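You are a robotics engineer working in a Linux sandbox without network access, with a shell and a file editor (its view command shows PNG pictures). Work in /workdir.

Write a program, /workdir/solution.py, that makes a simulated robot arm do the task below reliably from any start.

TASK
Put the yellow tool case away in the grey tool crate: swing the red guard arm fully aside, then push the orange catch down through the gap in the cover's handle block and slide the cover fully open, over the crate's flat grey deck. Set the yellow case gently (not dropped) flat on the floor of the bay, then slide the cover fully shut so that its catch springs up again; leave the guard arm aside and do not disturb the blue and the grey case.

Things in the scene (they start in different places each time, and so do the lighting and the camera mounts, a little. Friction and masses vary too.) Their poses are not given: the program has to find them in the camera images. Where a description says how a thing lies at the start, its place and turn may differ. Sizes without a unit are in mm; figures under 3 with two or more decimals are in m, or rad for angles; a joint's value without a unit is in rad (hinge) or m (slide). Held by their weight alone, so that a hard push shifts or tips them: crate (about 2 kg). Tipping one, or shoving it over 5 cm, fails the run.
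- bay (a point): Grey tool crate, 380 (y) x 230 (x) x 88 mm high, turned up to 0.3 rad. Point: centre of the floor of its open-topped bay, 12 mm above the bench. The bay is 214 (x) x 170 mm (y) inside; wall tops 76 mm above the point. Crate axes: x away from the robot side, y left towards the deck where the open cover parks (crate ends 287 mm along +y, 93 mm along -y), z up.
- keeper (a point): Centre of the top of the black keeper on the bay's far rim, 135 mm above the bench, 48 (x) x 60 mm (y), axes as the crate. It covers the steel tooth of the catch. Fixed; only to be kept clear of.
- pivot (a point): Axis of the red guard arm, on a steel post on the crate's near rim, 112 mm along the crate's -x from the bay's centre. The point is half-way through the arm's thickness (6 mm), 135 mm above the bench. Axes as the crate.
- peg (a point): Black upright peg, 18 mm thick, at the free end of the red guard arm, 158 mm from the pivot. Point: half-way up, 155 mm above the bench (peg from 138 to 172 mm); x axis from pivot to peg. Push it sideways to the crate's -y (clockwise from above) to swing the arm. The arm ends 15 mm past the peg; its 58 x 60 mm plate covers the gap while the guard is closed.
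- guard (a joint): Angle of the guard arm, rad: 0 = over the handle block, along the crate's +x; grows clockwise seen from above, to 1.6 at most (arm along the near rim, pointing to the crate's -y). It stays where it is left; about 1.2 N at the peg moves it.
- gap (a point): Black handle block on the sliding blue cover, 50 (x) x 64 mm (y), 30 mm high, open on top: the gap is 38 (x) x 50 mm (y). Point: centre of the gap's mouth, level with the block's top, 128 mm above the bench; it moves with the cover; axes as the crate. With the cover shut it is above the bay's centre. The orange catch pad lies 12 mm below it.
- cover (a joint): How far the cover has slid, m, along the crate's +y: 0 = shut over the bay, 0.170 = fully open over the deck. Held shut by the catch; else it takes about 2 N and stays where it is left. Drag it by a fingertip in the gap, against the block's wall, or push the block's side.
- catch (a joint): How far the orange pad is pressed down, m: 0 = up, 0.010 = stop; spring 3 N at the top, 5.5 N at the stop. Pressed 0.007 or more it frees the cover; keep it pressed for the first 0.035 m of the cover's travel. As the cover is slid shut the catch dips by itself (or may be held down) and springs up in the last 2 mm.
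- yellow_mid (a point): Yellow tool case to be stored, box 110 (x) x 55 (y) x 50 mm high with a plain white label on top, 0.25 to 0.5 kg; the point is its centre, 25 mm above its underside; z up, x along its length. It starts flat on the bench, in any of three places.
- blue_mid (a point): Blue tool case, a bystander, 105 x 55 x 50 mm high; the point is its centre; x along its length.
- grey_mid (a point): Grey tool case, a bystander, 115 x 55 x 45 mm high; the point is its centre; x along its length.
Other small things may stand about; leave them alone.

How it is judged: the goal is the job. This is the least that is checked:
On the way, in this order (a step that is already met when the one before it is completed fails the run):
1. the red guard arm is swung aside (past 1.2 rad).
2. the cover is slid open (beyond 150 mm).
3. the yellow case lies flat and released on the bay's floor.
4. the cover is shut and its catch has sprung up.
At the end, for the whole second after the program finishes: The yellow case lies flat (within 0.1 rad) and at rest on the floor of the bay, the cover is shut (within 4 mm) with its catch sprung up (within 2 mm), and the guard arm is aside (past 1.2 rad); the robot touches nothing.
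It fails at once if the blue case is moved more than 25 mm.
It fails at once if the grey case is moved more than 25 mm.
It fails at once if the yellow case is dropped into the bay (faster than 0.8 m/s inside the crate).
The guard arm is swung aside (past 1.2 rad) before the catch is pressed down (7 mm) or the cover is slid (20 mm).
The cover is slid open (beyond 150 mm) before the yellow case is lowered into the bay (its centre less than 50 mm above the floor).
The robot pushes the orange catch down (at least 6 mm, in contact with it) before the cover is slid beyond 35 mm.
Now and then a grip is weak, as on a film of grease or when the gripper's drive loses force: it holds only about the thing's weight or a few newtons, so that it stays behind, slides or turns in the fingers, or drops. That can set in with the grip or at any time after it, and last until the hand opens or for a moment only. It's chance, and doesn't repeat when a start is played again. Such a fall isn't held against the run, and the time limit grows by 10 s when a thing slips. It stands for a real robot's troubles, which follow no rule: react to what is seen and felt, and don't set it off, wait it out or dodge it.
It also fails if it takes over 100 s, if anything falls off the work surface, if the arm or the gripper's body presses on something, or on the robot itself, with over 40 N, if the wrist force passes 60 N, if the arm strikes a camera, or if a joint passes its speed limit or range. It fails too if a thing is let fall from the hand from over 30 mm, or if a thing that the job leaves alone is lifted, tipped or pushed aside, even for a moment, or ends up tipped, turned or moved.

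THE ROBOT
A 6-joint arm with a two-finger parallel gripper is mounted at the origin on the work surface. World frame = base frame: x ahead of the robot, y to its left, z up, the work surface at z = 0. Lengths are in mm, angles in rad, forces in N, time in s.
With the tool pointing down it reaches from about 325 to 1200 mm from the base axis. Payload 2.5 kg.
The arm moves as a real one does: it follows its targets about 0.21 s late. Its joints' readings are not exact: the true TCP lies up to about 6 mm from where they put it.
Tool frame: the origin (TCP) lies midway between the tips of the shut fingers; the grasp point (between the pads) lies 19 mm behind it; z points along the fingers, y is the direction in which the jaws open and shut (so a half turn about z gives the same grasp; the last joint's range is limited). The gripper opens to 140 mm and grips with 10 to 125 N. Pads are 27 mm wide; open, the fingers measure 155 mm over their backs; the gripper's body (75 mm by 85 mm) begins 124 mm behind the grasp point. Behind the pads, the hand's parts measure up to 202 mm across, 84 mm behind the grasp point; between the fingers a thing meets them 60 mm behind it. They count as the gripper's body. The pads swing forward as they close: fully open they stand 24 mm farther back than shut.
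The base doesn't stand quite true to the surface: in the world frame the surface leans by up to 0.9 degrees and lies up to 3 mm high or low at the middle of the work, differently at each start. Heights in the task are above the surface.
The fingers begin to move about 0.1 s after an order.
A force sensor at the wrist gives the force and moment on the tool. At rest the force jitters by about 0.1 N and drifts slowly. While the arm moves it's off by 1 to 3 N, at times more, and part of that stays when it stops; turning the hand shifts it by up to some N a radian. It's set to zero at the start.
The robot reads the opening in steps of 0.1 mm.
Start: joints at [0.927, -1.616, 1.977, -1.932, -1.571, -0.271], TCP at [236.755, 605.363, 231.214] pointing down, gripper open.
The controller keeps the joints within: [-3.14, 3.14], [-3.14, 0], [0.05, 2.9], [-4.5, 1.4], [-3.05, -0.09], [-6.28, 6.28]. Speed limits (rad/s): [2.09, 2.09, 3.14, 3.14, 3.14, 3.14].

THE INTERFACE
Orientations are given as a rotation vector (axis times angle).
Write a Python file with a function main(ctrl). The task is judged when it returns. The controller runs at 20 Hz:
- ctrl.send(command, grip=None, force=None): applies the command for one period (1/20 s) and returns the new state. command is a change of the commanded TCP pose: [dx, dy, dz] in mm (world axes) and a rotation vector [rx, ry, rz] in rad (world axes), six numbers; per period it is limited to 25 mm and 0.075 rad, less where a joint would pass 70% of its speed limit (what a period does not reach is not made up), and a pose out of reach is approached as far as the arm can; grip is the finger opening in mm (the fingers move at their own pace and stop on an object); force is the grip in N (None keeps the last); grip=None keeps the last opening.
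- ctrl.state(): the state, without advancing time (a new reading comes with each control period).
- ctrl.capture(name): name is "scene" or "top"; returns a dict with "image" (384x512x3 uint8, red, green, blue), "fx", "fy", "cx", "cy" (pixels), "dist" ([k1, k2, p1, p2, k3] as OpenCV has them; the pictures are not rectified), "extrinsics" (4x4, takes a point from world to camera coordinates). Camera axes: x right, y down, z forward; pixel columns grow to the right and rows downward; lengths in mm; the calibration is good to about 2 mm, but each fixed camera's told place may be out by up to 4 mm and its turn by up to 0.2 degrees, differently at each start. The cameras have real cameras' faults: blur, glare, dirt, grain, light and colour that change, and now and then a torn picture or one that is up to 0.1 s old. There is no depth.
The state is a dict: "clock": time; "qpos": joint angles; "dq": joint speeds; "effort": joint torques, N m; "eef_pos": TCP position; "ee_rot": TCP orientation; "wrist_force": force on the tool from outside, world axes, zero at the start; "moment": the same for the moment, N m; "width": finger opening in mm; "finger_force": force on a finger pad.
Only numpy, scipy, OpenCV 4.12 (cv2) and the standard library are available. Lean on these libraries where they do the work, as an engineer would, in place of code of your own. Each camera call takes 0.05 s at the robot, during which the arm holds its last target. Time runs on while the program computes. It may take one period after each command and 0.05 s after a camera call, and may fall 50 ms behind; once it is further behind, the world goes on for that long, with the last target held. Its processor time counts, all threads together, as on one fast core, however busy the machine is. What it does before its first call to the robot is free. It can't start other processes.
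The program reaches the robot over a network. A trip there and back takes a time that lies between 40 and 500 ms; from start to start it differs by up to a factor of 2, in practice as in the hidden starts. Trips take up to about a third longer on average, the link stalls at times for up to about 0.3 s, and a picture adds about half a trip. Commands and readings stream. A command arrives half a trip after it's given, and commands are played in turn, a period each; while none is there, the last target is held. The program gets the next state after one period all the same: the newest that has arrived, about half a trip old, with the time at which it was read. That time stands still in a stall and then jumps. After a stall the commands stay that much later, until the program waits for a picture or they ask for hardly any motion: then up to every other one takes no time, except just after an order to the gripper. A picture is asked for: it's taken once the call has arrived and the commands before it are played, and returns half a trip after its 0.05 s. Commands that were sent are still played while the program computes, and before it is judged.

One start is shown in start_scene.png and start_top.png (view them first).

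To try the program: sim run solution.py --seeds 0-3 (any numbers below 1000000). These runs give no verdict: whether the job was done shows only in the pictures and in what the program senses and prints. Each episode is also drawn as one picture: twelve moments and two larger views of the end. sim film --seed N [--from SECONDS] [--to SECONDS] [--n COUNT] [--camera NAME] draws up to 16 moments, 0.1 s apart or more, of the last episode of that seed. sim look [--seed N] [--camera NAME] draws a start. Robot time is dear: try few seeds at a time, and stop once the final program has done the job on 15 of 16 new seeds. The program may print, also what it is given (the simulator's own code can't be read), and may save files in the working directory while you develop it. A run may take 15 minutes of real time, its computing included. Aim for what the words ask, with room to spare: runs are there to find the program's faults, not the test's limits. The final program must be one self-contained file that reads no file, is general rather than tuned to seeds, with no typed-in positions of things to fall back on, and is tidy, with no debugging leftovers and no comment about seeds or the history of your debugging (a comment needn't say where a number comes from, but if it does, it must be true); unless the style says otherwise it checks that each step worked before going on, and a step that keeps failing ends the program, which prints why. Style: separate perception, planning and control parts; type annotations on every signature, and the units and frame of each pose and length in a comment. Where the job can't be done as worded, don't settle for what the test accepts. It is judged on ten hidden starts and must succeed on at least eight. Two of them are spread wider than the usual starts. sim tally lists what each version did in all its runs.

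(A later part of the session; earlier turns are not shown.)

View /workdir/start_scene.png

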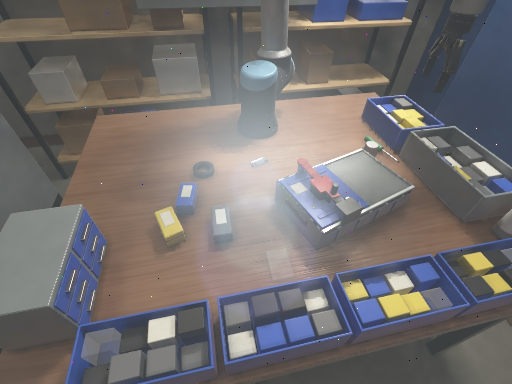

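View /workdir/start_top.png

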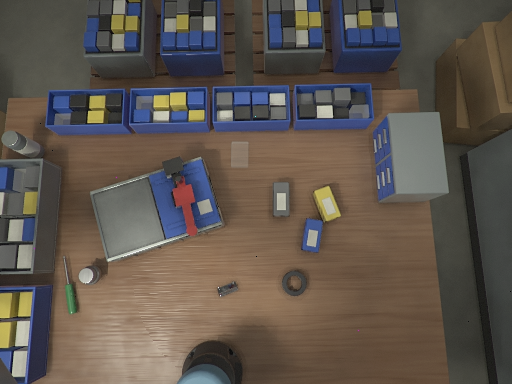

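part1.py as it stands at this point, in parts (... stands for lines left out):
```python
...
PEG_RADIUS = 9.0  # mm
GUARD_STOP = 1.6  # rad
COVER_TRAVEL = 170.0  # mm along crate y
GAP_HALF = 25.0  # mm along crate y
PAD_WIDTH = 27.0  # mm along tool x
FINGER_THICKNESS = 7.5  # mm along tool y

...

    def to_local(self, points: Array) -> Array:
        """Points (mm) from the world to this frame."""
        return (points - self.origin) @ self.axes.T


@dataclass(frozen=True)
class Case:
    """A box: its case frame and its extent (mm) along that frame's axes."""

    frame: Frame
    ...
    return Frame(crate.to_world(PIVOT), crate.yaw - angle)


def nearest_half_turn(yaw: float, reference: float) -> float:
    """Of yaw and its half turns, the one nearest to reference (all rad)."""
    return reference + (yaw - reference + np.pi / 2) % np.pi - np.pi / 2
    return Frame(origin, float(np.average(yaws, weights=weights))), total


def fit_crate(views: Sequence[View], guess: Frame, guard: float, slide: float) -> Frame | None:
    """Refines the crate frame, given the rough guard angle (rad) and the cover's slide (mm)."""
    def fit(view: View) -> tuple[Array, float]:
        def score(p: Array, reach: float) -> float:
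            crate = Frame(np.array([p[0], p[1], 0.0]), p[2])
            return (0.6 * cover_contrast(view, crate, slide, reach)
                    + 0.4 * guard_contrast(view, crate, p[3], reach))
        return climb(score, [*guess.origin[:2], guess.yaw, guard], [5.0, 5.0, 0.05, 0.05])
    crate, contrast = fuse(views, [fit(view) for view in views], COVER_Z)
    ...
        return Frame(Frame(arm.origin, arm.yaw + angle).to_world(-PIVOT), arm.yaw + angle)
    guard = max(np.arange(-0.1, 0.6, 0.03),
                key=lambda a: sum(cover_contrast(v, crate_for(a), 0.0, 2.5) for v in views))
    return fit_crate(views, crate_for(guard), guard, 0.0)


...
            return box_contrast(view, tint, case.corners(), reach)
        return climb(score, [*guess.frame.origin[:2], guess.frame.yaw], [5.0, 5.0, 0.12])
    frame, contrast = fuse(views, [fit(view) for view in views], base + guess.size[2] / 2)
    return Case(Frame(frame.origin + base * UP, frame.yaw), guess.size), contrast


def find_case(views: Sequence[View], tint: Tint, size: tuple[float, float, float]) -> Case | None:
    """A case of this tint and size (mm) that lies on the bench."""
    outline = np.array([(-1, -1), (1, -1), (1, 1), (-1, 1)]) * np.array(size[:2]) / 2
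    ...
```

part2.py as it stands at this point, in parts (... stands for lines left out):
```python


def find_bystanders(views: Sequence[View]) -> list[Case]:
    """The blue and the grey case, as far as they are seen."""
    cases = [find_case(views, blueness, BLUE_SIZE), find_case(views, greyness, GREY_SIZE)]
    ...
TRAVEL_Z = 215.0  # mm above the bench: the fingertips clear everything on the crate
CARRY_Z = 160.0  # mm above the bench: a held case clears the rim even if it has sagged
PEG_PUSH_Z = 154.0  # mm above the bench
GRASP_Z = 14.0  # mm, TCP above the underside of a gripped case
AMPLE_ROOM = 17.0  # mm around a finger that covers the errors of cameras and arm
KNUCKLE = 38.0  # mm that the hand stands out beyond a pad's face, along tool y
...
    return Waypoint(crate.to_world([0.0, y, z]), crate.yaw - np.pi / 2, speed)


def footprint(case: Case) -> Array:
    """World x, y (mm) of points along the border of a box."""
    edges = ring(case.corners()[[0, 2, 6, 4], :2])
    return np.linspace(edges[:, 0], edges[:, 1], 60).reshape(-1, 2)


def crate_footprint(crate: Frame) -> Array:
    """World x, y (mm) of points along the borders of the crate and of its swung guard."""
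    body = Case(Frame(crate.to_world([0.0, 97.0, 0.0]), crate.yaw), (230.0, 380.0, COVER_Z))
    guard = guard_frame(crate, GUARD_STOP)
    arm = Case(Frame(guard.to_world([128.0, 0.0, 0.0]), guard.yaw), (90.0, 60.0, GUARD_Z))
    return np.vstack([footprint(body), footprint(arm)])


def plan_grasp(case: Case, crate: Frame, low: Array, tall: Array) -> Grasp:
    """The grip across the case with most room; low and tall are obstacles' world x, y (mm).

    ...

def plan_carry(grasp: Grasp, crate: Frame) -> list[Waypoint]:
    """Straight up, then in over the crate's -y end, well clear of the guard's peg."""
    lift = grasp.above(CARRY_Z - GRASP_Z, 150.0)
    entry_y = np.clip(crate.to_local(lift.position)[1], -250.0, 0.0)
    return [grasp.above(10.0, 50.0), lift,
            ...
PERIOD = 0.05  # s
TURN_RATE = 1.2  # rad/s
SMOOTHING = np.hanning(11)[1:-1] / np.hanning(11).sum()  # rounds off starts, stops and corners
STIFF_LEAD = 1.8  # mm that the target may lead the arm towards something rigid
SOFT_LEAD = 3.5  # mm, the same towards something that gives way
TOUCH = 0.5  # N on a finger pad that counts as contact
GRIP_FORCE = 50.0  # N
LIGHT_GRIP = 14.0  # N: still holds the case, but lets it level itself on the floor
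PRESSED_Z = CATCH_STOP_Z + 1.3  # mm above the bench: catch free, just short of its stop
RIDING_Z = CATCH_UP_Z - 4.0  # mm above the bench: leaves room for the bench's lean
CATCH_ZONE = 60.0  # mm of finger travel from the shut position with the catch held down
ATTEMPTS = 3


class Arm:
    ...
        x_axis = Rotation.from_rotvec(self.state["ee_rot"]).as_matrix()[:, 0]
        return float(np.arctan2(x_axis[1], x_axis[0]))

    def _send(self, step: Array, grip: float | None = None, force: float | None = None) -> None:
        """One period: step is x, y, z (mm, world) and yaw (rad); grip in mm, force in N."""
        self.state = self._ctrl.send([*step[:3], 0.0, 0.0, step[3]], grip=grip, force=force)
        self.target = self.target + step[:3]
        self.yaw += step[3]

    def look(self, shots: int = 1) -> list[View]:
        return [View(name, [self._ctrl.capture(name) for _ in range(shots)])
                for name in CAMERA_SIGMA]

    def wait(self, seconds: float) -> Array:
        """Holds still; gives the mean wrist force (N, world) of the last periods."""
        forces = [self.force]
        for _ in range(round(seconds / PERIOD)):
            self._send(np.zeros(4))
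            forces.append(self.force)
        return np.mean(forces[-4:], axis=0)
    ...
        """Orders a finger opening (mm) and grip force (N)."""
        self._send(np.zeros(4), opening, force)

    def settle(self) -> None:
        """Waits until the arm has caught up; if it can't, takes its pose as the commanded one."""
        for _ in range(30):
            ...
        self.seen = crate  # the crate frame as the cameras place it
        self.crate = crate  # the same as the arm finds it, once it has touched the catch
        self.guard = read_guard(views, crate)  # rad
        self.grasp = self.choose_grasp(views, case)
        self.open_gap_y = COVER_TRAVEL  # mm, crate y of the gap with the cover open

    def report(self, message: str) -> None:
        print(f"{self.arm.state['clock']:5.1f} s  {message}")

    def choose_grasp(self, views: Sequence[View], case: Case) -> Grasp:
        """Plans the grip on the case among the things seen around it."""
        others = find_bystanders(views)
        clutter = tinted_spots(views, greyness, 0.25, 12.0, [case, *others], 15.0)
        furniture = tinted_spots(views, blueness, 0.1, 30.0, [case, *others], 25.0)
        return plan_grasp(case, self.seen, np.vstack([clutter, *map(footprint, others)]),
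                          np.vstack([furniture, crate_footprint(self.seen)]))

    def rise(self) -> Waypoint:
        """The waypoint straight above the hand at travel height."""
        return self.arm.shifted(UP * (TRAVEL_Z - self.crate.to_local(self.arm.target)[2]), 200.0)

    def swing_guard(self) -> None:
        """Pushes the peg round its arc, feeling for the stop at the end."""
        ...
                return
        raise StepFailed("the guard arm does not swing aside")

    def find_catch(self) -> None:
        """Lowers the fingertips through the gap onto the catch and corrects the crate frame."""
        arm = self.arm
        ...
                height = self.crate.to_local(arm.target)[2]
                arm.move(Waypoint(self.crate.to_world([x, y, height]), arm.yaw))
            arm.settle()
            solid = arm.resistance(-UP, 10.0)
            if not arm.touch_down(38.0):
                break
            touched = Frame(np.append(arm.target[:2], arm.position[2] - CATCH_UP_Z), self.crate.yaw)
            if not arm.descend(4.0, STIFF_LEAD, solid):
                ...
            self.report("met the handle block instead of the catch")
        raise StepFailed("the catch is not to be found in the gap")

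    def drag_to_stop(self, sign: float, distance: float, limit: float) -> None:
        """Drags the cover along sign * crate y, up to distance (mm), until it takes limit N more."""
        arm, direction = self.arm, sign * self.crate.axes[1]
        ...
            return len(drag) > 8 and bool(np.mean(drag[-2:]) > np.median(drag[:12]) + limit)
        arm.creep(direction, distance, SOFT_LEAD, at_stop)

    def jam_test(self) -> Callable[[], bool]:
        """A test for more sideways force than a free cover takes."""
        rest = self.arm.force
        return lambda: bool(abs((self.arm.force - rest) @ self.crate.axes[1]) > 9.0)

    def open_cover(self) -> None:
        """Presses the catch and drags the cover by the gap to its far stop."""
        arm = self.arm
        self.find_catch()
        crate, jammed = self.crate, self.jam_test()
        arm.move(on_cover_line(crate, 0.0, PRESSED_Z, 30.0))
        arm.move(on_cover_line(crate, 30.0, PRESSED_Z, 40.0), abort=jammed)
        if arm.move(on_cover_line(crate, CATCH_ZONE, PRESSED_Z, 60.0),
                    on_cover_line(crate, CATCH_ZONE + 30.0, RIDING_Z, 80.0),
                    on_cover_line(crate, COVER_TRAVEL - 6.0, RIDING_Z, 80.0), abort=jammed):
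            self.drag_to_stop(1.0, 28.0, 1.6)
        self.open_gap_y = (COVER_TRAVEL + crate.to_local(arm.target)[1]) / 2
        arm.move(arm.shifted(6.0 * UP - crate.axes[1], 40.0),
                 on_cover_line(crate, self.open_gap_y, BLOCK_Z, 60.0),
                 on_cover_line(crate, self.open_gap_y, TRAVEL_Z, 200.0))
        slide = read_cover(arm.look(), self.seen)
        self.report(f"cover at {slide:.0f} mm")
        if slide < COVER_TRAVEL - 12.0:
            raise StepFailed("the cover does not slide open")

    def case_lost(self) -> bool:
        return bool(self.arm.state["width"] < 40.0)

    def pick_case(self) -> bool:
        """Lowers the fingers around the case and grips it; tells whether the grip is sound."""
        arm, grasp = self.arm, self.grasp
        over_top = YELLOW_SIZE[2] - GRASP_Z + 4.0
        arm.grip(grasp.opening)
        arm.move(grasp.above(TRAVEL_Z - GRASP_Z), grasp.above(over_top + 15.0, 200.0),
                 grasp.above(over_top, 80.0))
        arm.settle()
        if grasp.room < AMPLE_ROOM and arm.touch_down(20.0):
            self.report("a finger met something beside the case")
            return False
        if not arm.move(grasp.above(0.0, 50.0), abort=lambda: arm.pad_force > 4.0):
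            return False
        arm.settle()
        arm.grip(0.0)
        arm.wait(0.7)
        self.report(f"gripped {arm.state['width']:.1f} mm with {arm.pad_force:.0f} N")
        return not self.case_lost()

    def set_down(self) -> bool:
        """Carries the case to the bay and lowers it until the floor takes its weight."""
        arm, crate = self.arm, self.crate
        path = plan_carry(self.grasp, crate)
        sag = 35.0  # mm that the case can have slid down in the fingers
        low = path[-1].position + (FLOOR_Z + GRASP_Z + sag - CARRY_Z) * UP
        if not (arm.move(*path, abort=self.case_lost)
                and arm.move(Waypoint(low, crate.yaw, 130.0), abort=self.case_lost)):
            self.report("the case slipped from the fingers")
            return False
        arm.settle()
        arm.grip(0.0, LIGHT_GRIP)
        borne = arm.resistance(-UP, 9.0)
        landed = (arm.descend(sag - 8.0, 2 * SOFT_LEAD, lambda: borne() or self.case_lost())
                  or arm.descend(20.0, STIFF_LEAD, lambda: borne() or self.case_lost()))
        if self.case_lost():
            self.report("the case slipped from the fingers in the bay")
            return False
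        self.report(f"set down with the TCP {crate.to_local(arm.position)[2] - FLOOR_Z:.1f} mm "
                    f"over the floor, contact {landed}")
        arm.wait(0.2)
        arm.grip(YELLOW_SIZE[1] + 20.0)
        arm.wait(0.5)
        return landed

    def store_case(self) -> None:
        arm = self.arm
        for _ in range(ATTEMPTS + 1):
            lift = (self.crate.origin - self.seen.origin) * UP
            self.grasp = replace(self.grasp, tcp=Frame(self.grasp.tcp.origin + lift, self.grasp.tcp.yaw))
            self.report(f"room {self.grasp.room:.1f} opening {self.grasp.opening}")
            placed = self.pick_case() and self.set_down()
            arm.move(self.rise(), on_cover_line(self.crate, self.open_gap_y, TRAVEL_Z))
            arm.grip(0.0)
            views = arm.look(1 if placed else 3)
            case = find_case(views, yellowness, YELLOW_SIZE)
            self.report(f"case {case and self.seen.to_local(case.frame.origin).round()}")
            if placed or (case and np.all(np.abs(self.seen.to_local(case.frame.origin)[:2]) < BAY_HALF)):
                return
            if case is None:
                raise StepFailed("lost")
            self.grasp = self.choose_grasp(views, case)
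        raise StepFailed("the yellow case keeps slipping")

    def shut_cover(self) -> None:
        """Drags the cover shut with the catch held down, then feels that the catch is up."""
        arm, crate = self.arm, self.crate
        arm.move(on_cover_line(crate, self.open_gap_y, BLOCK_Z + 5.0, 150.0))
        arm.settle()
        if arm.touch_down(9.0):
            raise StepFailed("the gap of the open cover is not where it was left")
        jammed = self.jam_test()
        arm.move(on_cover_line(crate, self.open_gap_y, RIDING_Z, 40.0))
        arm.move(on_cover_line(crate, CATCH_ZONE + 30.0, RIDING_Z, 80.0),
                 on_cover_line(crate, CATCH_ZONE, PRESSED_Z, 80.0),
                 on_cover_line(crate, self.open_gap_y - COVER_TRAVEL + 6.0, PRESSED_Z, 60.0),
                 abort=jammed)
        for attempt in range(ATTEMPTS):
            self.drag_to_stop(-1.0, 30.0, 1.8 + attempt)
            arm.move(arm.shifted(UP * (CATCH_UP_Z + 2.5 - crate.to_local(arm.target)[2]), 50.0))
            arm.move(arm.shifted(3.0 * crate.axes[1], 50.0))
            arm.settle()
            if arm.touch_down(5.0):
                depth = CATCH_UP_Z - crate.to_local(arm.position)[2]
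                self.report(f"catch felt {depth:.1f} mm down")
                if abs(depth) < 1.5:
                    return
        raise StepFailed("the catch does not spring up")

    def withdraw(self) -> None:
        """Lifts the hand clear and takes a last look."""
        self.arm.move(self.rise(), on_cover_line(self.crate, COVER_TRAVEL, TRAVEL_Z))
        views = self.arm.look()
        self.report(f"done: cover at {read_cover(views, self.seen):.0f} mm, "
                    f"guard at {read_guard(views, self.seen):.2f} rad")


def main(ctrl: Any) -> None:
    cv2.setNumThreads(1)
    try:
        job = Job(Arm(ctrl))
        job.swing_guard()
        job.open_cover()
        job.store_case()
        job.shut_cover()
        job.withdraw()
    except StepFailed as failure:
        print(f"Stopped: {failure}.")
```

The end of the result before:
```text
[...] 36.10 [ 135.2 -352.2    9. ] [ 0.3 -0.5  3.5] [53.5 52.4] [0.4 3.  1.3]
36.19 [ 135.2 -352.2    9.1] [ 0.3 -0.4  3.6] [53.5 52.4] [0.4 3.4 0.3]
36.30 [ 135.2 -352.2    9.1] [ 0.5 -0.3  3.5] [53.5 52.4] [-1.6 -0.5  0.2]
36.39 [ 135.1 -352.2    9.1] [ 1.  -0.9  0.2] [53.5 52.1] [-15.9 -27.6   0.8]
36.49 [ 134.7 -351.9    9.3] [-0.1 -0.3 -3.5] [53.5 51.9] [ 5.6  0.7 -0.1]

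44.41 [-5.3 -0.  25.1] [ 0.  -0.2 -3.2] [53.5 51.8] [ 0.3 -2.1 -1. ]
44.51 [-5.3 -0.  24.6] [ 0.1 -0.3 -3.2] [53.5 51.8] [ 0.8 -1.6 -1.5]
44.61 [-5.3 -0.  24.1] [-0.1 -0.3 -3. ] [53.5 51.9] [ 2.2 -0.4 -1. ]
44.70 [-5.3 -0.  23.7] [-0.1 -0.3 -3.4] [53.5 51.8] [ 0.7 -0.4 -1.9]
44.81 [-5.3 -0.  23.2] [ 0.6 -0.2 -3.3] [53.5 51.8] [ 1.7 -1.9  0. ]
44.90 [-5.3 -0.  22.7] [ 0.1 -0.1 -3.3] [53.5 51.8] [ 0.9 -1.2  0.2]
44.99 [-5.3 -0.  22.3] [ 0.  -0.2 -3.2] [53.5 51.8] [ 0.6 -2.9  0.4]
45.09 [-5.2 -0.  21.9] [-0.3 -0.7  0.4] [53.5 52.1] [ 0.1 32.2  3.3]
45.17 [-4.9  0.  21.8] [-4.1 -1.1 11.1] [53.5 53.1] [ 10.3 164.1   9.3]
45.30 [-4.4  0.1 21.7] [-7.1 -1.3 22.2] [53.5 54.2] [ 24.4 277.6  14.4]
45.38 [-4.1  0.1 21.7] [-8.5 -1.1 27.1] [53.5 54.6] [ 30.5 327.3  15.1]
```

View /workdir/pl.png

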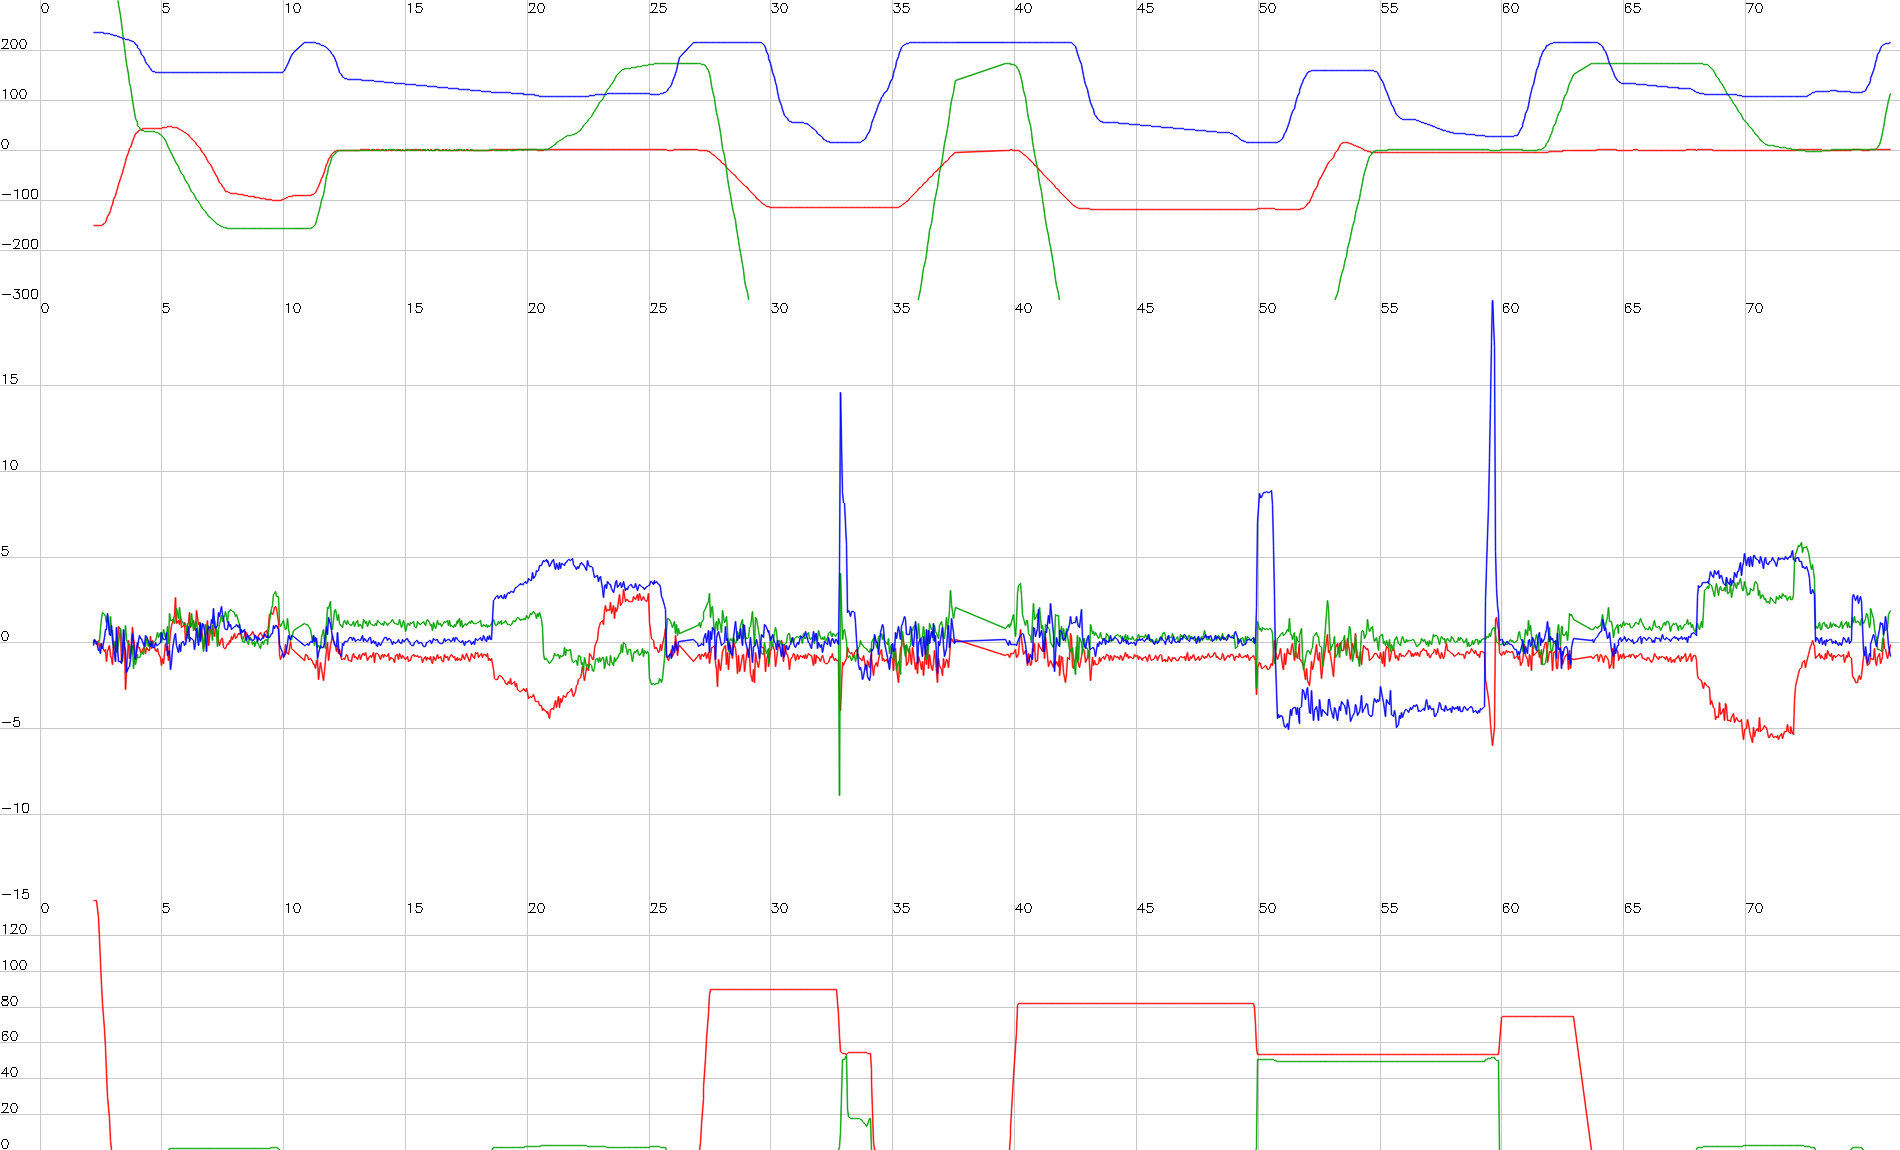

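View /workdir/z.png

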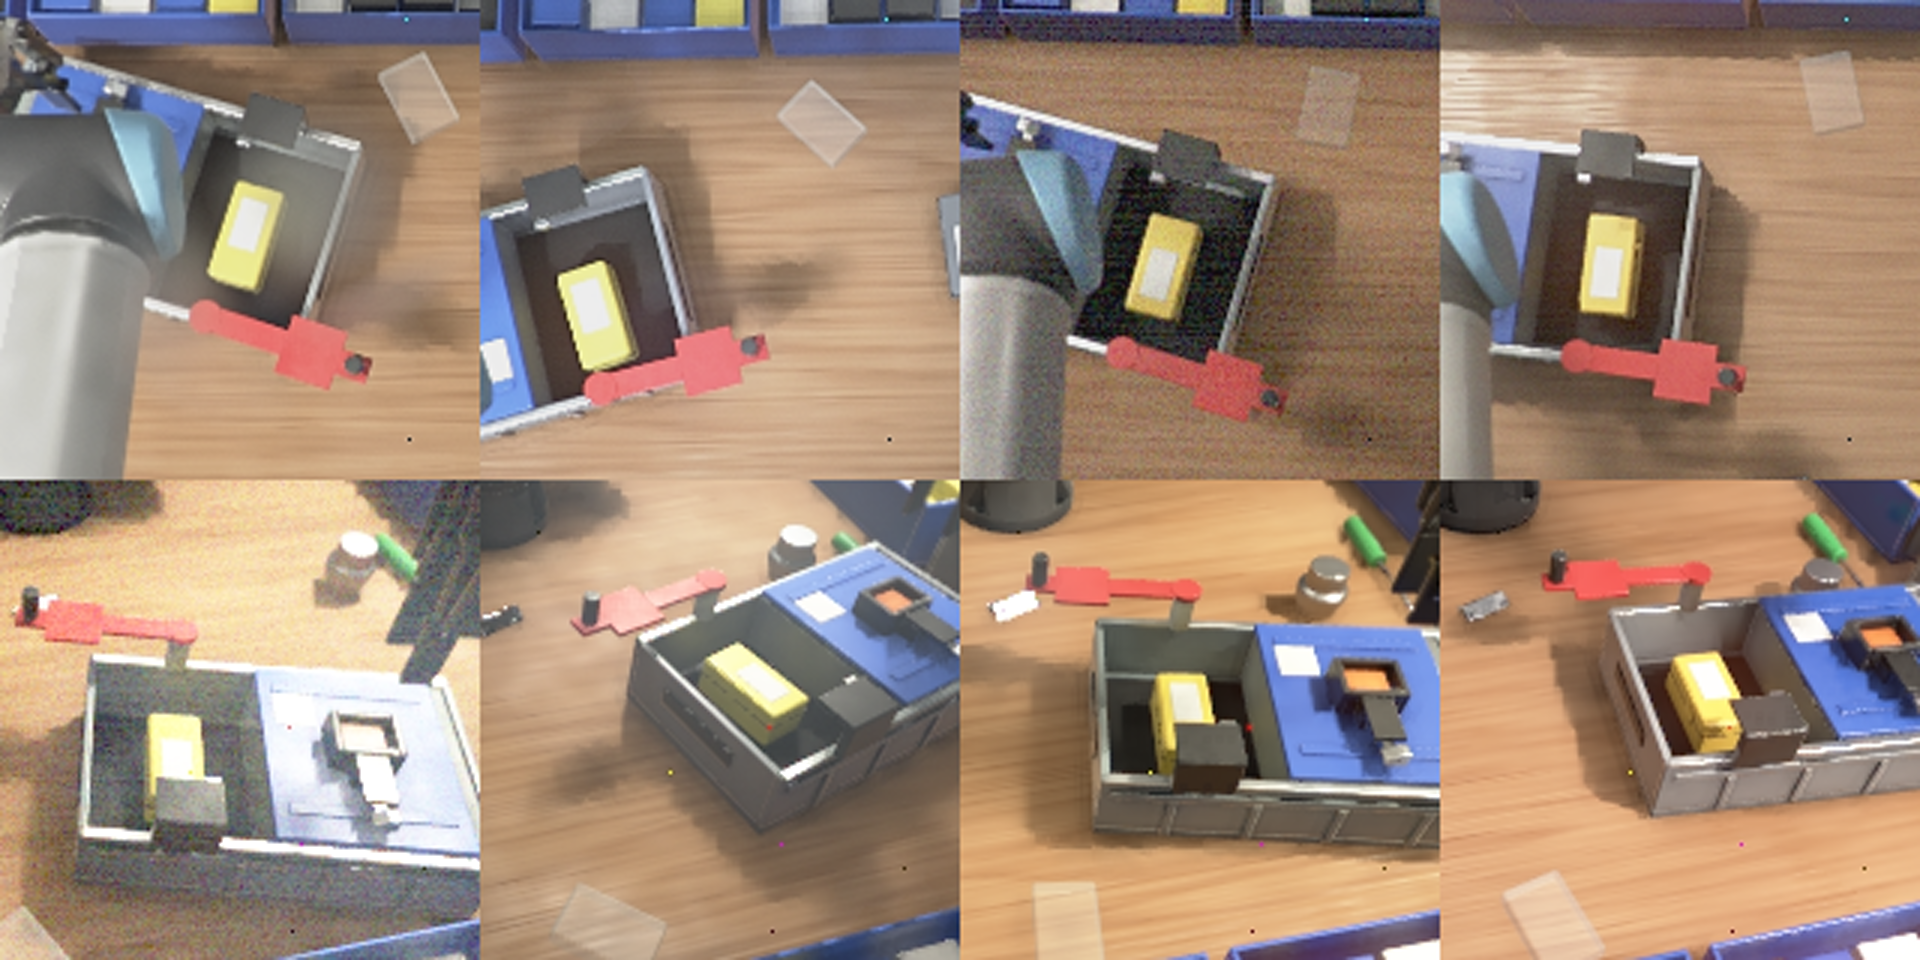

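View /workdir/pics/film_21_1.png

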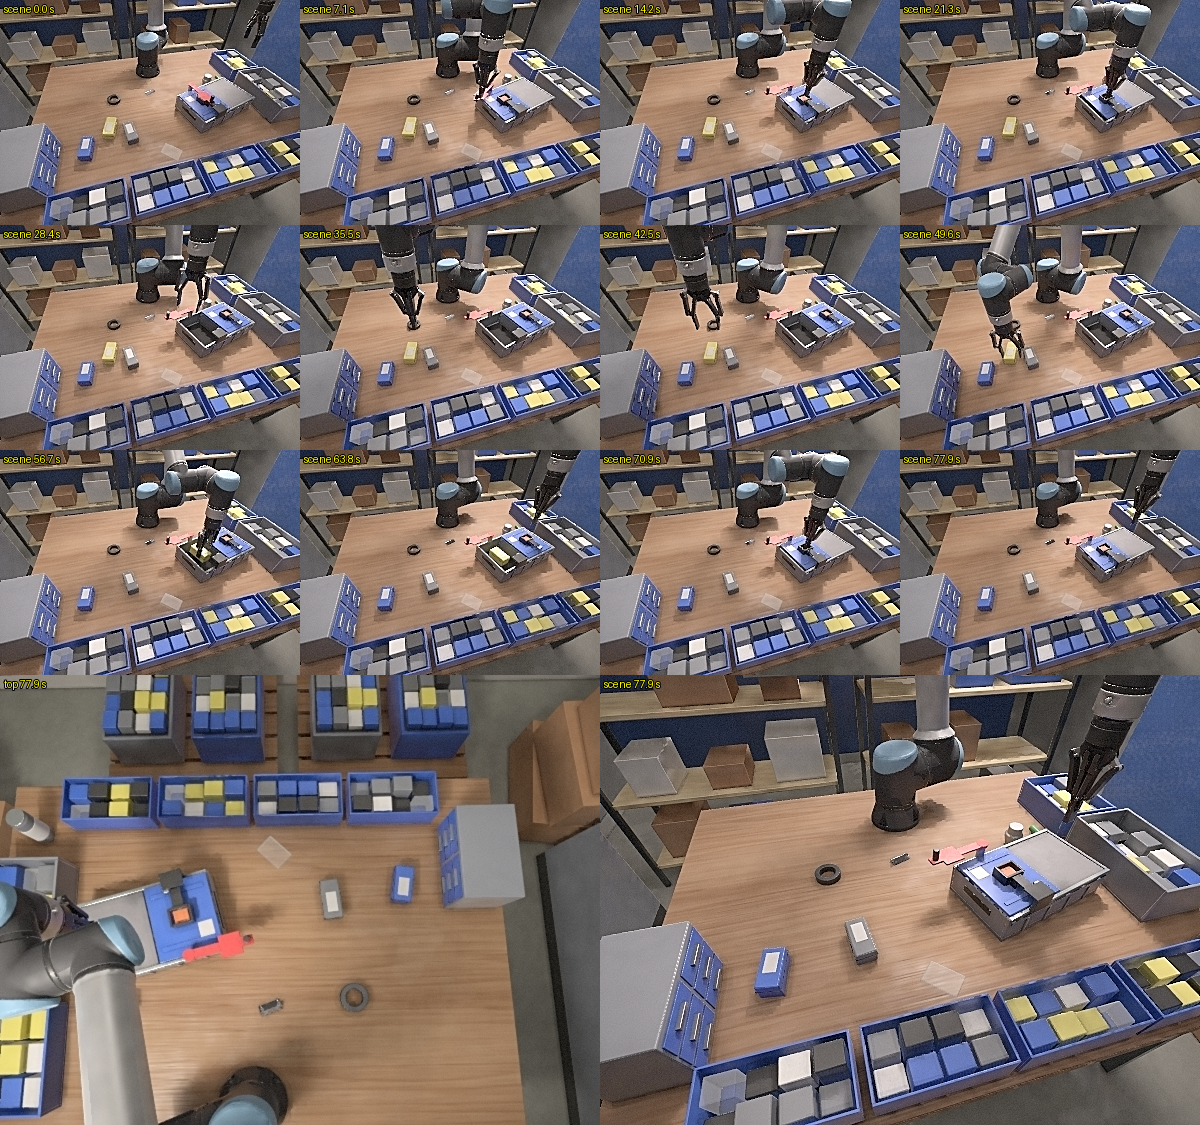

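```bash
cd /workdir; cat part1.py part2.py > solution.py; python3 - <<'E'
s=open('solution.py').read()
def rep(a,b):
    global s
    assert s.count(a)==1,(s.count(a),a); s=s.replace(a,b)
def between(a,b,new):
    global s
    i=s.index(a);j=s.index(b,i);s=s[:i]+new+s[j:]
between("def find_case(","def find_bystanders",'''def search_case(views: Sequence[View], tint: Tint, size: tuple[float, float, float],
                base: float) -> tuple[Case, float]:
    """The best fit, and its contrast, of a case (size in mm) resting at world height base (mm)."""
    outline = np.array([(-1, -1), (1, -1), (1, 1), (-1, 1)]) * np.array(size[:2]) / 2
    guesses = match_outline(views, tint, outline, base + 0.7 * size[2],
                            np.arange(16) * np.pi / 16, 4)
    return max((fit_case(views, tint, Case(guess.moved(base * UP), size)) for guess in guesses),
               key=lambda fit: fit[1])


def find_case(views: Sequence[View], tint: Tint, size: tuple[float, float, float]) -> Case | None:
    """A case of this tint and size (mm) that lies on the bench."""
    case, contrast = search_case(views, tint, size, 0.0)
    return case if contrast > MIN_CONTRAST else None


def find_loose_case(views: Sequence[View], crate: Frame) -> Case | None:
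    """The yellow case wherever it lies: on the bench, in the bay, on another case or the crate."""
    case, contrast = search_case(views, yellowness, YELLOW_SIZE, 0.0)
    for base in (GREY_SIZE[2], COVER_Z):
        raised, raised_contrast = search_case(views, yellowness, YELLOW_SIZE, base)
        if raised_contrast > 1.2 * contrast:
            case, contrast = raised, raised_contrast
    if contrast < MIN_CONTRAST:
        return None
    if bay_margin(crate, case.frame.origin) > 15.0:
        # The bay's walls hide part of the case from all but the top camera.
        on_floor = case.frame.moved((crate.origin[2] + FLOOR_Z - case.frame.origin[2]) * UP)
        case, _ = fit_case(views[:1], yellowness, Case(on_floor, YELLOW_SIZE))
    return case


def label_is_up(views: Sequence[View], case: Case) -> bool:
    """Whether the middle of the case's top face is white rather than yellow like its ends."""
    def yellow_at(xs: Sequence[float]) -> float:
        points = case.frame.to_world(at_height(list(product(xs, (-6, 0, 6))), case.size[2]))
        return float(sum(view.sample(yellowness, view.project(points)).mean() for view in views))
    return yellow_at((-10, 0, 10)) < 0.6 * max(yellow_at((-46, -42)), yellow_at((42, 46)))


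''')
rep('''        return (points - self.origin) @ self.axes.T
''','''        return (points - self.origin) @ self.axes.T

    def moved(self, offset: Array) -> Frame:
        """This frame shifted by offset (mm, world)."""
        return Frame(self.origin + offset, self.yaw)
''')
rep("Case(Frame(frame.origin + base * UP, frame.yaw), guess.size)","Case(frame.moved(base * UP), guess.size)")
rep('''def nearest_half_turn''','''def bay_margin(crate: Frame, points: Array) -> float:
    """How far (mm) world points all stay inside the bay's walls; negative if one is outside."""
    return float(np.min(BAY_HALF - np.abs(crate.to_local(points)[..., :2])))


def nearest_half_turn''')
rep("GAP_HALF = 25.0  # mm along crate y\n","")
rep("guess: Frame, guard: float, slide: float)","guess: Frame, guard: float)")
rep("Refines the crate frame, given the rough guard angle (rad) and the cover's slide (mm).","Refines the frame of the shut crate, given the rough guard angle (rad).")
rep("cover_contrast(view, crate, slide, reach)\n","cover_contrast(view, crate, 0.0, reach)\n")
rep("crate_for(guard), guard, 0.0)","crate_for(guard), guard)")
between("def crate_footprint","def plan_grasp",'''def crate_footprint(crate: Frame) -> Array:
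    """World x, y (mm) of points along the open crate's bay, deck, keeper and swung guard."""
    parts = (((0, 0), (222, 178)), ((0, 187), (230, 200)), ((102, 0), (48, 60)),
             ((-115, -128), (60, 90)))  # centre and extent, mm, crate frame
    return np.vstack([footprint(Case(Frame(crate.to_world([*centre, 0]), crate.yaw), (*extent, 0)))
                      for centre, extent in parts])


''')
rep("LIGHT_GRIP = 14.0  # N: still holds the case, but lets it level itself on the floor\n",
    "SAG = 38.0  # mm that the case can hang lower after sliding or turning in the fingers\n")
rep("STIFF_LEAD = 1.8","STIFF_LEAD = 2.1")
rep("ATTEMPTS = 3\n","GAP_SEARCH = ((0, 0), (9, 0), (-9, 0), (0, 9), (0, -9))  # mm, crate x and y\nATTEMPTS = 3\n")
rep('''    def look(self, shots: int = 1) -> list[View]:
''','''    def look(self, shots: int = 1) -> list[View]:
        """The top and the scene view, in that order."""
''')
rep('''    def _send(self, step: Array, grip: float | None = None, force: float | None = None) -> None:
        """One period: step is x, y, z (mm, world) and yaw (rad); grip in mm, force in N."""
        self.state = self._ctrl.send([*step[:3], 0.0, 0.0, step[3]], grip=grip, force=force)
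''','''    def _send(self, step: Array, grip: float | None = None) -> None:
        """One period: step is x, y, z (mm, world) and yaw (rad); grip is the opening (mm)."""
        self.state = self._ctrl.send([*step[:3], 0.0, 0.0, step[3]], grip=grip,
                                     force=None if grip is None else GRIP_FORCE)
''')
between("    def grip(","    def settle",'''    def grip(self, opening: float) -> None:
        """Orders a finger opening (mm)."""
        self._send(np.zeros(4), opening)

    def ease_fingers(self, opening: float) -> None:
        """Brings the fingers to an opening (mm) slowly, so that they knock nothing."""
        width = self.state["width"]
        for step in np.linspace(width, opening, int(abs(opening - width) / 5.0) + 2)[1:]:
            self.grip(step)

''')
rep('''        self.grasp = self.choose_grasp(views, case)
        self.open_gap_y''','''        self.start_views, self.case = views, case
        self.open_gap_y''')
between("    def choose_grasp","    def rise",'''    def choose_grasp(self, views: Sequence[View], case: Case) -> Grasp:
        """Plans the grip among the things seen, with the height error felt at the catch."""
        others = find_bystanders(views)
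        clutter = tinted_spots(views, greyness, 0.25, 12.0, [case, *others], 15.0)
        furniture = tinted_spots(views, blueness, 0.1, 30.0, [case, *others], 25.0)
        if bay_margin(self.seen, case.frame.origin) > 0.0:
            clutter = np.empty((0, 2))  # the grey around the case is the bay's floor
        felt = Case(case.frame.moved((self.crate.origin - self.seen.origin) * UP), case.size)
        return plan_grasp(felt, self.seen, np.vstack([clutter, *map(footprint, others)]),
                          np.vstack([furniture, crate_footprint(self.seen)]))

''')
between("    def find_catch","    def drag_to_stop",'''    def step_aside(self, x: float, y: float) -> None:
        """Lifts the fingertips off the handle block and takes them to crate x, y (mm)."""
        self.arm.move(self.arm.shifted(5.0 * UP, 50.0))
        height = self.crate.to_local(self.arm.target)[2]
        self.arm.move(Waypoint(self.crate.to_world([x, y, height]), self.arm.yaw, 50.0))

    def find_catch(self) -> None:
        """Lowers the fingertips through the gap onto the catch and corrects the crate frame."""
        arm = self.arm
        arm.move(on_cover_line(self.crate, 0.0, TRAVEL_Z - 15.0),
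                 on_cover_line(self.crate, 0.0, BLOCK_Z + 12.0, 150.0))
        for x, y in GAP_SEARCH:
            if x or y:
                self.step_aside(x, y)
            arm.settle()
            solid = arm.resistance(-UP, 10.0)
            if not arm.touch_down(38.0):
                break
            touched = Frame(np.append(arm.target[:2], arm.position[2] - CATCH_UP_Z), self.crate.yaw)
            if not arm.descend(4.0, STIFF_LEAD, solid):
                self.report(f"catch felt {touched.origin[2] - self.seen.origin[2]:+.1f} mm "
                            "from the height seen")
                self.crate = touched
                return
            self.report("met the handle block instead of the catch")
        raise StepFailed("the catch is not to be found in the gap")

    def drag_cover(self, goal: float) -> None:
        """Drags the cover until the fingertips are at crate y = goal (mm), stopping at a jam."""
        arm, crate = self.arm, self.crate
        for attempt in range(2):
            drag = [0.0] * 5  # N

            def jammed() -> bool:
                drag.append((arm.force - self.free_force) @ crate.axes[1])
                return bool(abs(np.mean(drag[-5:])) > 5.0 + 2.0 * attempt)
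            if arm.move(*plan_drag(crate, crate.to_local(arm.target)[1], goal), abort=jammed):
                return
            self.report("the cover resists")
            arm.wait(0.5)
        raise StepFailed("the cover is jammed")

''')
rep('''        self.open_gap_y = COVER_TRAVEL  # mm, crate y of the gap with the cover open
''','''        self.open_gap_y = COVER_TRAVEL  # mm, crate y of the gap with the cover open
        self.free_force = arm.force  # N, world: the wrist's reading just before entering the gap
''')
rep('''            solid = arm.resistance(-UP, 10.0)
''','''            solid = arm.resistance(-UP, 10.0)
            self.free_force = arm.wait(0.15)
''')
rep('''PRESSED_Z = CATCH_STOP_Z + 1.3  # mm above the bench: catch free, just short of its stop
RIDING_Z = CATCH_UP_Z - 4.0  # mm above the bench: leaves room for the bench's lean
CATCH_ZONE = 60.0  # mm of finger travel from the shut position with the catch held down
''','')
rep('''GRASP_Z = 14.0''','''PRESSED_Z = CATCH_STOP_Z + 1.3  # mm above the bench: catch free, just short of its stop
RIDING_Z = CATCH_UP_Z - 4.0  # mm above the bench: leaves room for the bench's lean
CATCH_ZONE = 60.0  # mm of finger travel from the shut position with the catch held down
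GRASP_Z = 14.0''')
rep('''def footprint(''','''def plan_drag(crate: Frame, start: float, goal: float) -> list[Waypoint]:
    """The fingertips' way in the gap between two crate y (mm): deep and slow near the keeper."""
    zone = (CATCH_ZONE, CATCH_ZONE + 30.0)
    return [on_cover_line(crate, y, np.interp(y, zone, (PRESSED_Z, RIDING_Z)),
                          np.interp(y, zone, (50.0, 80.0))) for y in np.linspace(start, goal, 20)]


def footprint(''')
between("    def jam_test","def main(",'''    def open_cover(self) -> None:
        """Presses the catch and drags the cover by the gap to its far stop."""
        self.find_catch()
        arm, crate = self.arm, self.crate
        arm.move(on_cover_line(crate, 0.0, PRESSED_Z, 30.0))
        arm.settle()
        self.drag_cover(COVER_TRAVEL - 6.0)
        self.drag_to_stop(1.0, 28.0, 1.6)
        self.open_gap_y = (COVER_TRAVEL + crate.to_local(arm.target)[1]) / 2
        arm.move(arm.shifted(7.0 * UP - 0.5 * crate.axes[1], 40.0),
                 on_cover_line(crate, self.open_gap_y, BLOCK_Z, 60.0))
        for y in (self.open_gap_y, -COVER_TRAVEL):  # the arm may hide the cover from one place
            arm.move(on_cover_line(crate, y, TRAVEL_Z, 200.0))
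            slide = read_cover(arm.look(), self.seen)
            self.report(f"cover at {slide:.0f} mm")
            if slide > COVER_TRAVEL - 12.0:
                return
        raise StepFailed("the cover does not slide open")

    def case_lost(self) -> bool:
        return bool(self.arm.state["width"] < 40.0)

    def straddle_case(self, grasp: Grasp) -> bool:
        """Lowers the open fingers around the case, by feel where room is short."""
        arm = self.arm
        over_top = YELLOW_SIZE[2] - GRASP_Z + 4.0
        arm.move(grasp.above(over_top + 15.0, 200.0), grasp.above(over_top, 80.0))
        arm.settle()
        by_feel = over_top if grasp.room < 4.0 else 20.0
        if grasp.room < AMPLE_ROOM and arm.touch_down(by_feel):
            return False
        if not arm.move(grasp.above(0.0, 50.0), abort=lambda: arm.pad_force > 4.0):
            return False
        arm.settle()
        return True

    def pick_case(self, planned: Grasp) -> Grasp | None:
        """Grips the case firmly; gives the grasp that was used, or None."""
        arm = self.arm
        arm.grip(planned.opening)
        arm.move(planned.above(TRAVEL_Z - planned.tcp.origin[2], 1.2 * FAST))
        for across in (0.0, 6.0, -6.0):
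            grasp = replace(planned, tcp=planned.tcp.moved(across * planned.tcp.axes[1]),
                            room=planned.room - abs(across))
            if self.straddle_case(grasp):
                break
            self.report("a finger met something on the way down")
            arm.move(arm.shifted(15.0 * UP, 100.0))
        else:
            return None
        for _ in range(ATTEMPTS):
            arm.ease_fingers(YELLOW_SIZE[1] + 3.0)
            arm.grip(0.0)
            arm.wait(0.6)
            self.report(f"gripped {arm.state['width']:.1f} mm with {arm.pad_force:.0f} N")
            if self.case_lost():
                break
            if arm.pad_force > 0.7 * GRIP_FORCE:
                return grasp
            arm.ease_fingers(grasp.opening)
            arm.wait(0.4)
        return None

    def set_down(self, grasp: Grasp) -> bool:
        """Carries the case into the bay; tells whether it met the floor still properly held."""
        arm, crate = self.arm, self.crate
        path = plan_carry(grasp, crate)
        low = path[-1].position + (FLOOR_Z + GRASP_Z + SAG - CARRY_Z) * UP
        if (arm.move(*path, abort=self.case_lost)
                and arm.move(Waypoint(low, crate.yaw, 130.0), abort=self.case_lost)):
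            arm.settle()
            borne = arm.resistance(-UP, 7.0)
            arm.descend(SAG + 10.0, STIFF_LEAD, lambda: borne() or self.case_lost())
        if self.case_lost():
            self.report("the case slipped from the fingers")
            return False
        surplus = crate.to_local(arm.position)[2] - FLOOR_Z - GRASP_Z
        self.report(f"case set down {surplus:+.1f} mm from the height expected")
        arm.wait(0.15)
        arm.ease_fingers(YELLOW_SIZE[1] + 20.0)
        arm.wait(0.3)
        return bool(surplus < 12.0)

    def rests_in_bay(self, case: Case, grasp: Grasp) -> bool:
        """Whether the case is in the bay and not worth moving off a wall that it might lean on."""
        margin = bay_margin(self.seen, case.corners())
        return margin > 5.0 or (margin > -8.0 and grasp.room < 4.0)

    def store_case(self) -> None:
        """Moves the case into the bay, fetching it again from wherever it lies after a slip."""
        arm = self.arm
        planned = self.choose_grasp(self.start_views, self.case)
        for _ in range(ATTEMPTS):
            grasp = self.pick_case(planned)
            placed = grasp is not None and self.set_down(grasp)
            arm.move(self.rise(), on_cover_line(self.crate, self.open_gap_y, TRAVEL_Z, 1.2 * FAST))
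            arm.grip(0.0)
            if not placed:
                arm.move(arm.shifted(60.0 * self.crate.axes[1]))
            views = arm.look(1 if placed else 3)
            case = find_loose_case(views, self.seen)
            if case is None:
                if placed:
                    self.report("case not seen, but it was felt to meet the floor")
                    return
                raise StepFailed("the yellow case is not to be seen any more")
            x, y, z = self.seen.to_local(case.frame.origin)
            self.report(f"case seen at ({x:.0f}, {y:.0f}, {z:.0f}) mm in the crate frame")
            in_bay = bay_margin(self.seen, case.frame.origin) > 0.0
            if placed and in_bay:
                return
            if not label_is_up(views[:1] if in_bay else views, case):
                raise StepFailed("the yellow case has fallen over")
            planned = self.choose_grasp(views, case)
            if self.rests_in_bay(case, planned):
                return
        raise StepFailed("the yellow case can't be got into the bay")

    def shut_cover(self) -> None:
        """Drags the cover shut with the catch held down, then feels that the catch is up."""
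        arm, crate = self.arm, self.crate
        arm.move(on_cover_line(crate, self.open_gap_y, BLOCK_Z + 25.0, 200.0),
                 on_cover_line(crate, self.open_gap_y, BLOCK_Z + 5.0, 100.0))
        for x, y in GAP_SEARCH:
            if x or y:
                self.step_aside(x, self.open_gap_y + y)
            arm.settle()
            if not arm.touch_down(10.0):
                break
            self.report("met the handle block instead of the gap")
        else:
            raise StepFailed("the gap of the open cover is not where it was left")
        self.crate = crate = crate.moved(x * crate.axes[0] + y * crate.axes[1])
        self.free_force = arm.wait(0.15)
        self.drag_cover(self.open_gap_y - COVER_TRAVEL + 6.0)
        for attempt in range(ATTEMPTS):
            self.drag_to_stop(-1.0, 28.0 if attempt == 0 else 12.0, 1.8)
            arm.move(arm.shifted(UP * (CATCH_UP_Z + 2.5 - crate.to_local(arm.target)[2]), 50.0))
            arm.move(arm.shifted(3.0 * crate.axes[1], 50.0))
            arm.settle()
            if arm.touch_down(5.0):
                depth = CATCH_UP_Z - crate.to_local(arm.position)[2]
                self.report(f"catch felt {depth:.1f} mm down")
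                if depth < 1.5:
                    return
        raise StepFailed("the catch does not spring up")

    def withdraw(self) -> None:
        """Lifts the hand clear and checks the cover and the guard by sight."""
        self.arm.move(self.rise(), on_cover_line(self.crate, COVER_TRAVEL, TRAVEL_Z))
        views = self.arm.look()
        slide, guard = read_cover(views, self.seen), read_guard(views, self.seen)
        self.report(f"cover at {slide:.0f} mm, guard at {guard:.2f} rad")
        if slide > 8.0 or guard < GUARD_STOP - 0.3:
            raise StepFailed("the cover does not look shut, or the guard not aside")


''')
s=s[:s.index("def main(")]+'''def main(ctrl: Any) -> None:
    cv2.setNumThreads(1)
    arm = Arm(ctrl)
    try:
        job = Job(arm)
        job.swing_guard()
        job.open_cover()
        job.store_case()
        job.shut_cover()
        job.withdraw()
        print("Done.")
    except StepFailed as failure:
        print(f"Stopped: {failure}.")
        arm.move(arm.shifted(max(TRAVEL_Z - arm.target[2], 0.0) * UP, 150.0))
'''
rep("lift = grasp.above(CARRY_Z - GRASP_Z, 150.0)","lift = grasp.above(CARRY_Z - crate.to_local(grasp.tcp.origin)[2], 150.0)")
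rep('''        forces = [self.force]
        for _ in range(round(seconds / PERIOD)):
''','''        forces, until = [self.force], self.state["clock"] + seconds
        while len(forces) <= seconds / PERIOD or self.state["clock"] < until - PERIOD:
''')
open('solution.py','w').write(s)
E
cat > inj.py <<'E'


_move=Arm.move;_done=[]
def _mv(self,*path,abort=None):
    if len(path)==4 and not _done:
        import time
        _done.append(1);a,b=path[1].position,path[3].position
        left=[330,200,130,60][int(abs(a[0]*977))%4]
        def ab():
            if len(_done)==1 and self.target[2]>140 and np.linalg.norm((self.target-b)[:2])<left:
                print('INJECT drop',left);_done.append(1);self._q=[64,None,None,None,0]
            return abort()
        return _move(self,*path,abort=ab)
    return _move(self,*path,abort=abort)
_snd=Arm._send
def _s(self,step,grip=None):
    q=getattr(self,'_q',None)
    _snd(self,step,q.pop(0) if q else grip)
Arm.move=_mv;Arm._send=_s
E
cat solution.py inj.py wrap.py > dev_drop.py; sim run dev_drop.py --seeds 6-9
```

```text
seed 6: ran (58.47 s, 2.2 s of it while the program computed)
  peaks (forces smoothed over 0.04 s; joint_speed as a share of its limit): {'wrist_N': 8.49, 'joint_speed': 0.48}
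  printed:
      9.8 s  guard at 1.63 rad
     19.0 s  catch felt -1.5 mm from the height seen
     26.0 s  cover at 170 mm
     33.9 s  gripped 53.5 mm with 51 N
    INJECT drop 60
     38.5 s  the case slipped from the fingers
     41.2 s  case seen at (-27, -35, 12) mm in the crate frame
     55.0 s  catch felt 0.3 mm down
     56.5 s  cover at -1 mm, guard at 1.61 rad
    Done.
    log logs/5480691073.pkl
seed 7: ran (41.11 s, 1.55 s of it while the program computed)
  peaks (forces smoothed over 0.04 s; joint_speed as a share of its limit): {'wrist_N': 13.45, 'joint_speed': 0.47}
  printed:
      9.7 s  guard at 1.61 rad
     17.9 s  catch felt -2.2 mm from the height seen
     24.6 s  cover at 172 mm
     31.8 s  gripped 53.3 mm with 52 N
    INJECT drop 200
     35.0 s  the case slipped from the fingers
     37.6 s  case seen at (18, -112, 1) mm in the crate frame
    Stopped: the yellow case has fallen over.
    log logs/5465188400.pkl
seed 8: ran (55.38 s, 2.17 s of it while the program computed)
  peaks (forces smoothed over 0.04 s; joint_speed as a share of its limit): {'wrist_N': 11.74, 'joint_speed': 0.45}
  printed:
     10.2 s  guard at 1.58 rad
     18.7 s  catch felt -2.6 mm from the height seen
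     25.4 s  cover at 170 mm
     32.6 s  gripped 53.5 mm with 52 N
    INJECT drop 60
     36.5 s  the case slipped from the fingers
     39.2 s  case seen at (5, -50, 12) mm in the crate frame
     52.0 s  catch felt 0.1 mm down
     53.5 s  cover at 0 mm, guard at 1.61 rad
    Done.
    log logs/5477764326.pkl
seed 9: ran (80.4 s, 4.22 s of it while the program computed)
  peaks (forces smoothed over 0.04 s; joint_speed as a share of its limit): {'wrist_N': 19.84, 'joint_speed': 0.52}
  printed:
      9.9 s  guard at 1.61 rad
     19.4 s  catch felt -8.4 mm from the height seen
     26.5 s  cover at 166 mm
     34.1 s  gripped 53.5 mm with 52 N
    INJECT drop 330
     37.1 s  the case slipped from the fingers
     39.8 s  case seen at (23, -339, 0) mm in the crate frame
     47.3 s  a finger met something on the way down
     50.3 s  a finger met something on the way down
     54.1 s  a finger met something on the way down
     58.0 s  case seen at (23, -340, -0) mm in the crate frame
     65.6 s  a finger met something on the way down
     68.6 s  a finger met something on the way down
     72.6 s  a finger met something on the way down
     76.5 s  case seen at (24, -340, 0) mm in the crate frame
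    Stopped: the yellow case can't be got into the bay.
    log logs/5497110206.pkl
seed 6 drawn, picture: /workdir/pics/film_25_6.png
seed 7 drawn, picture: /workdir/pics/film_25_7.png
seed 8 drawn, picture: /workdir/pics/film_25_8.png
seed 9 drawn, picture: /workdir/pics/film_25_9.png
4 run
```

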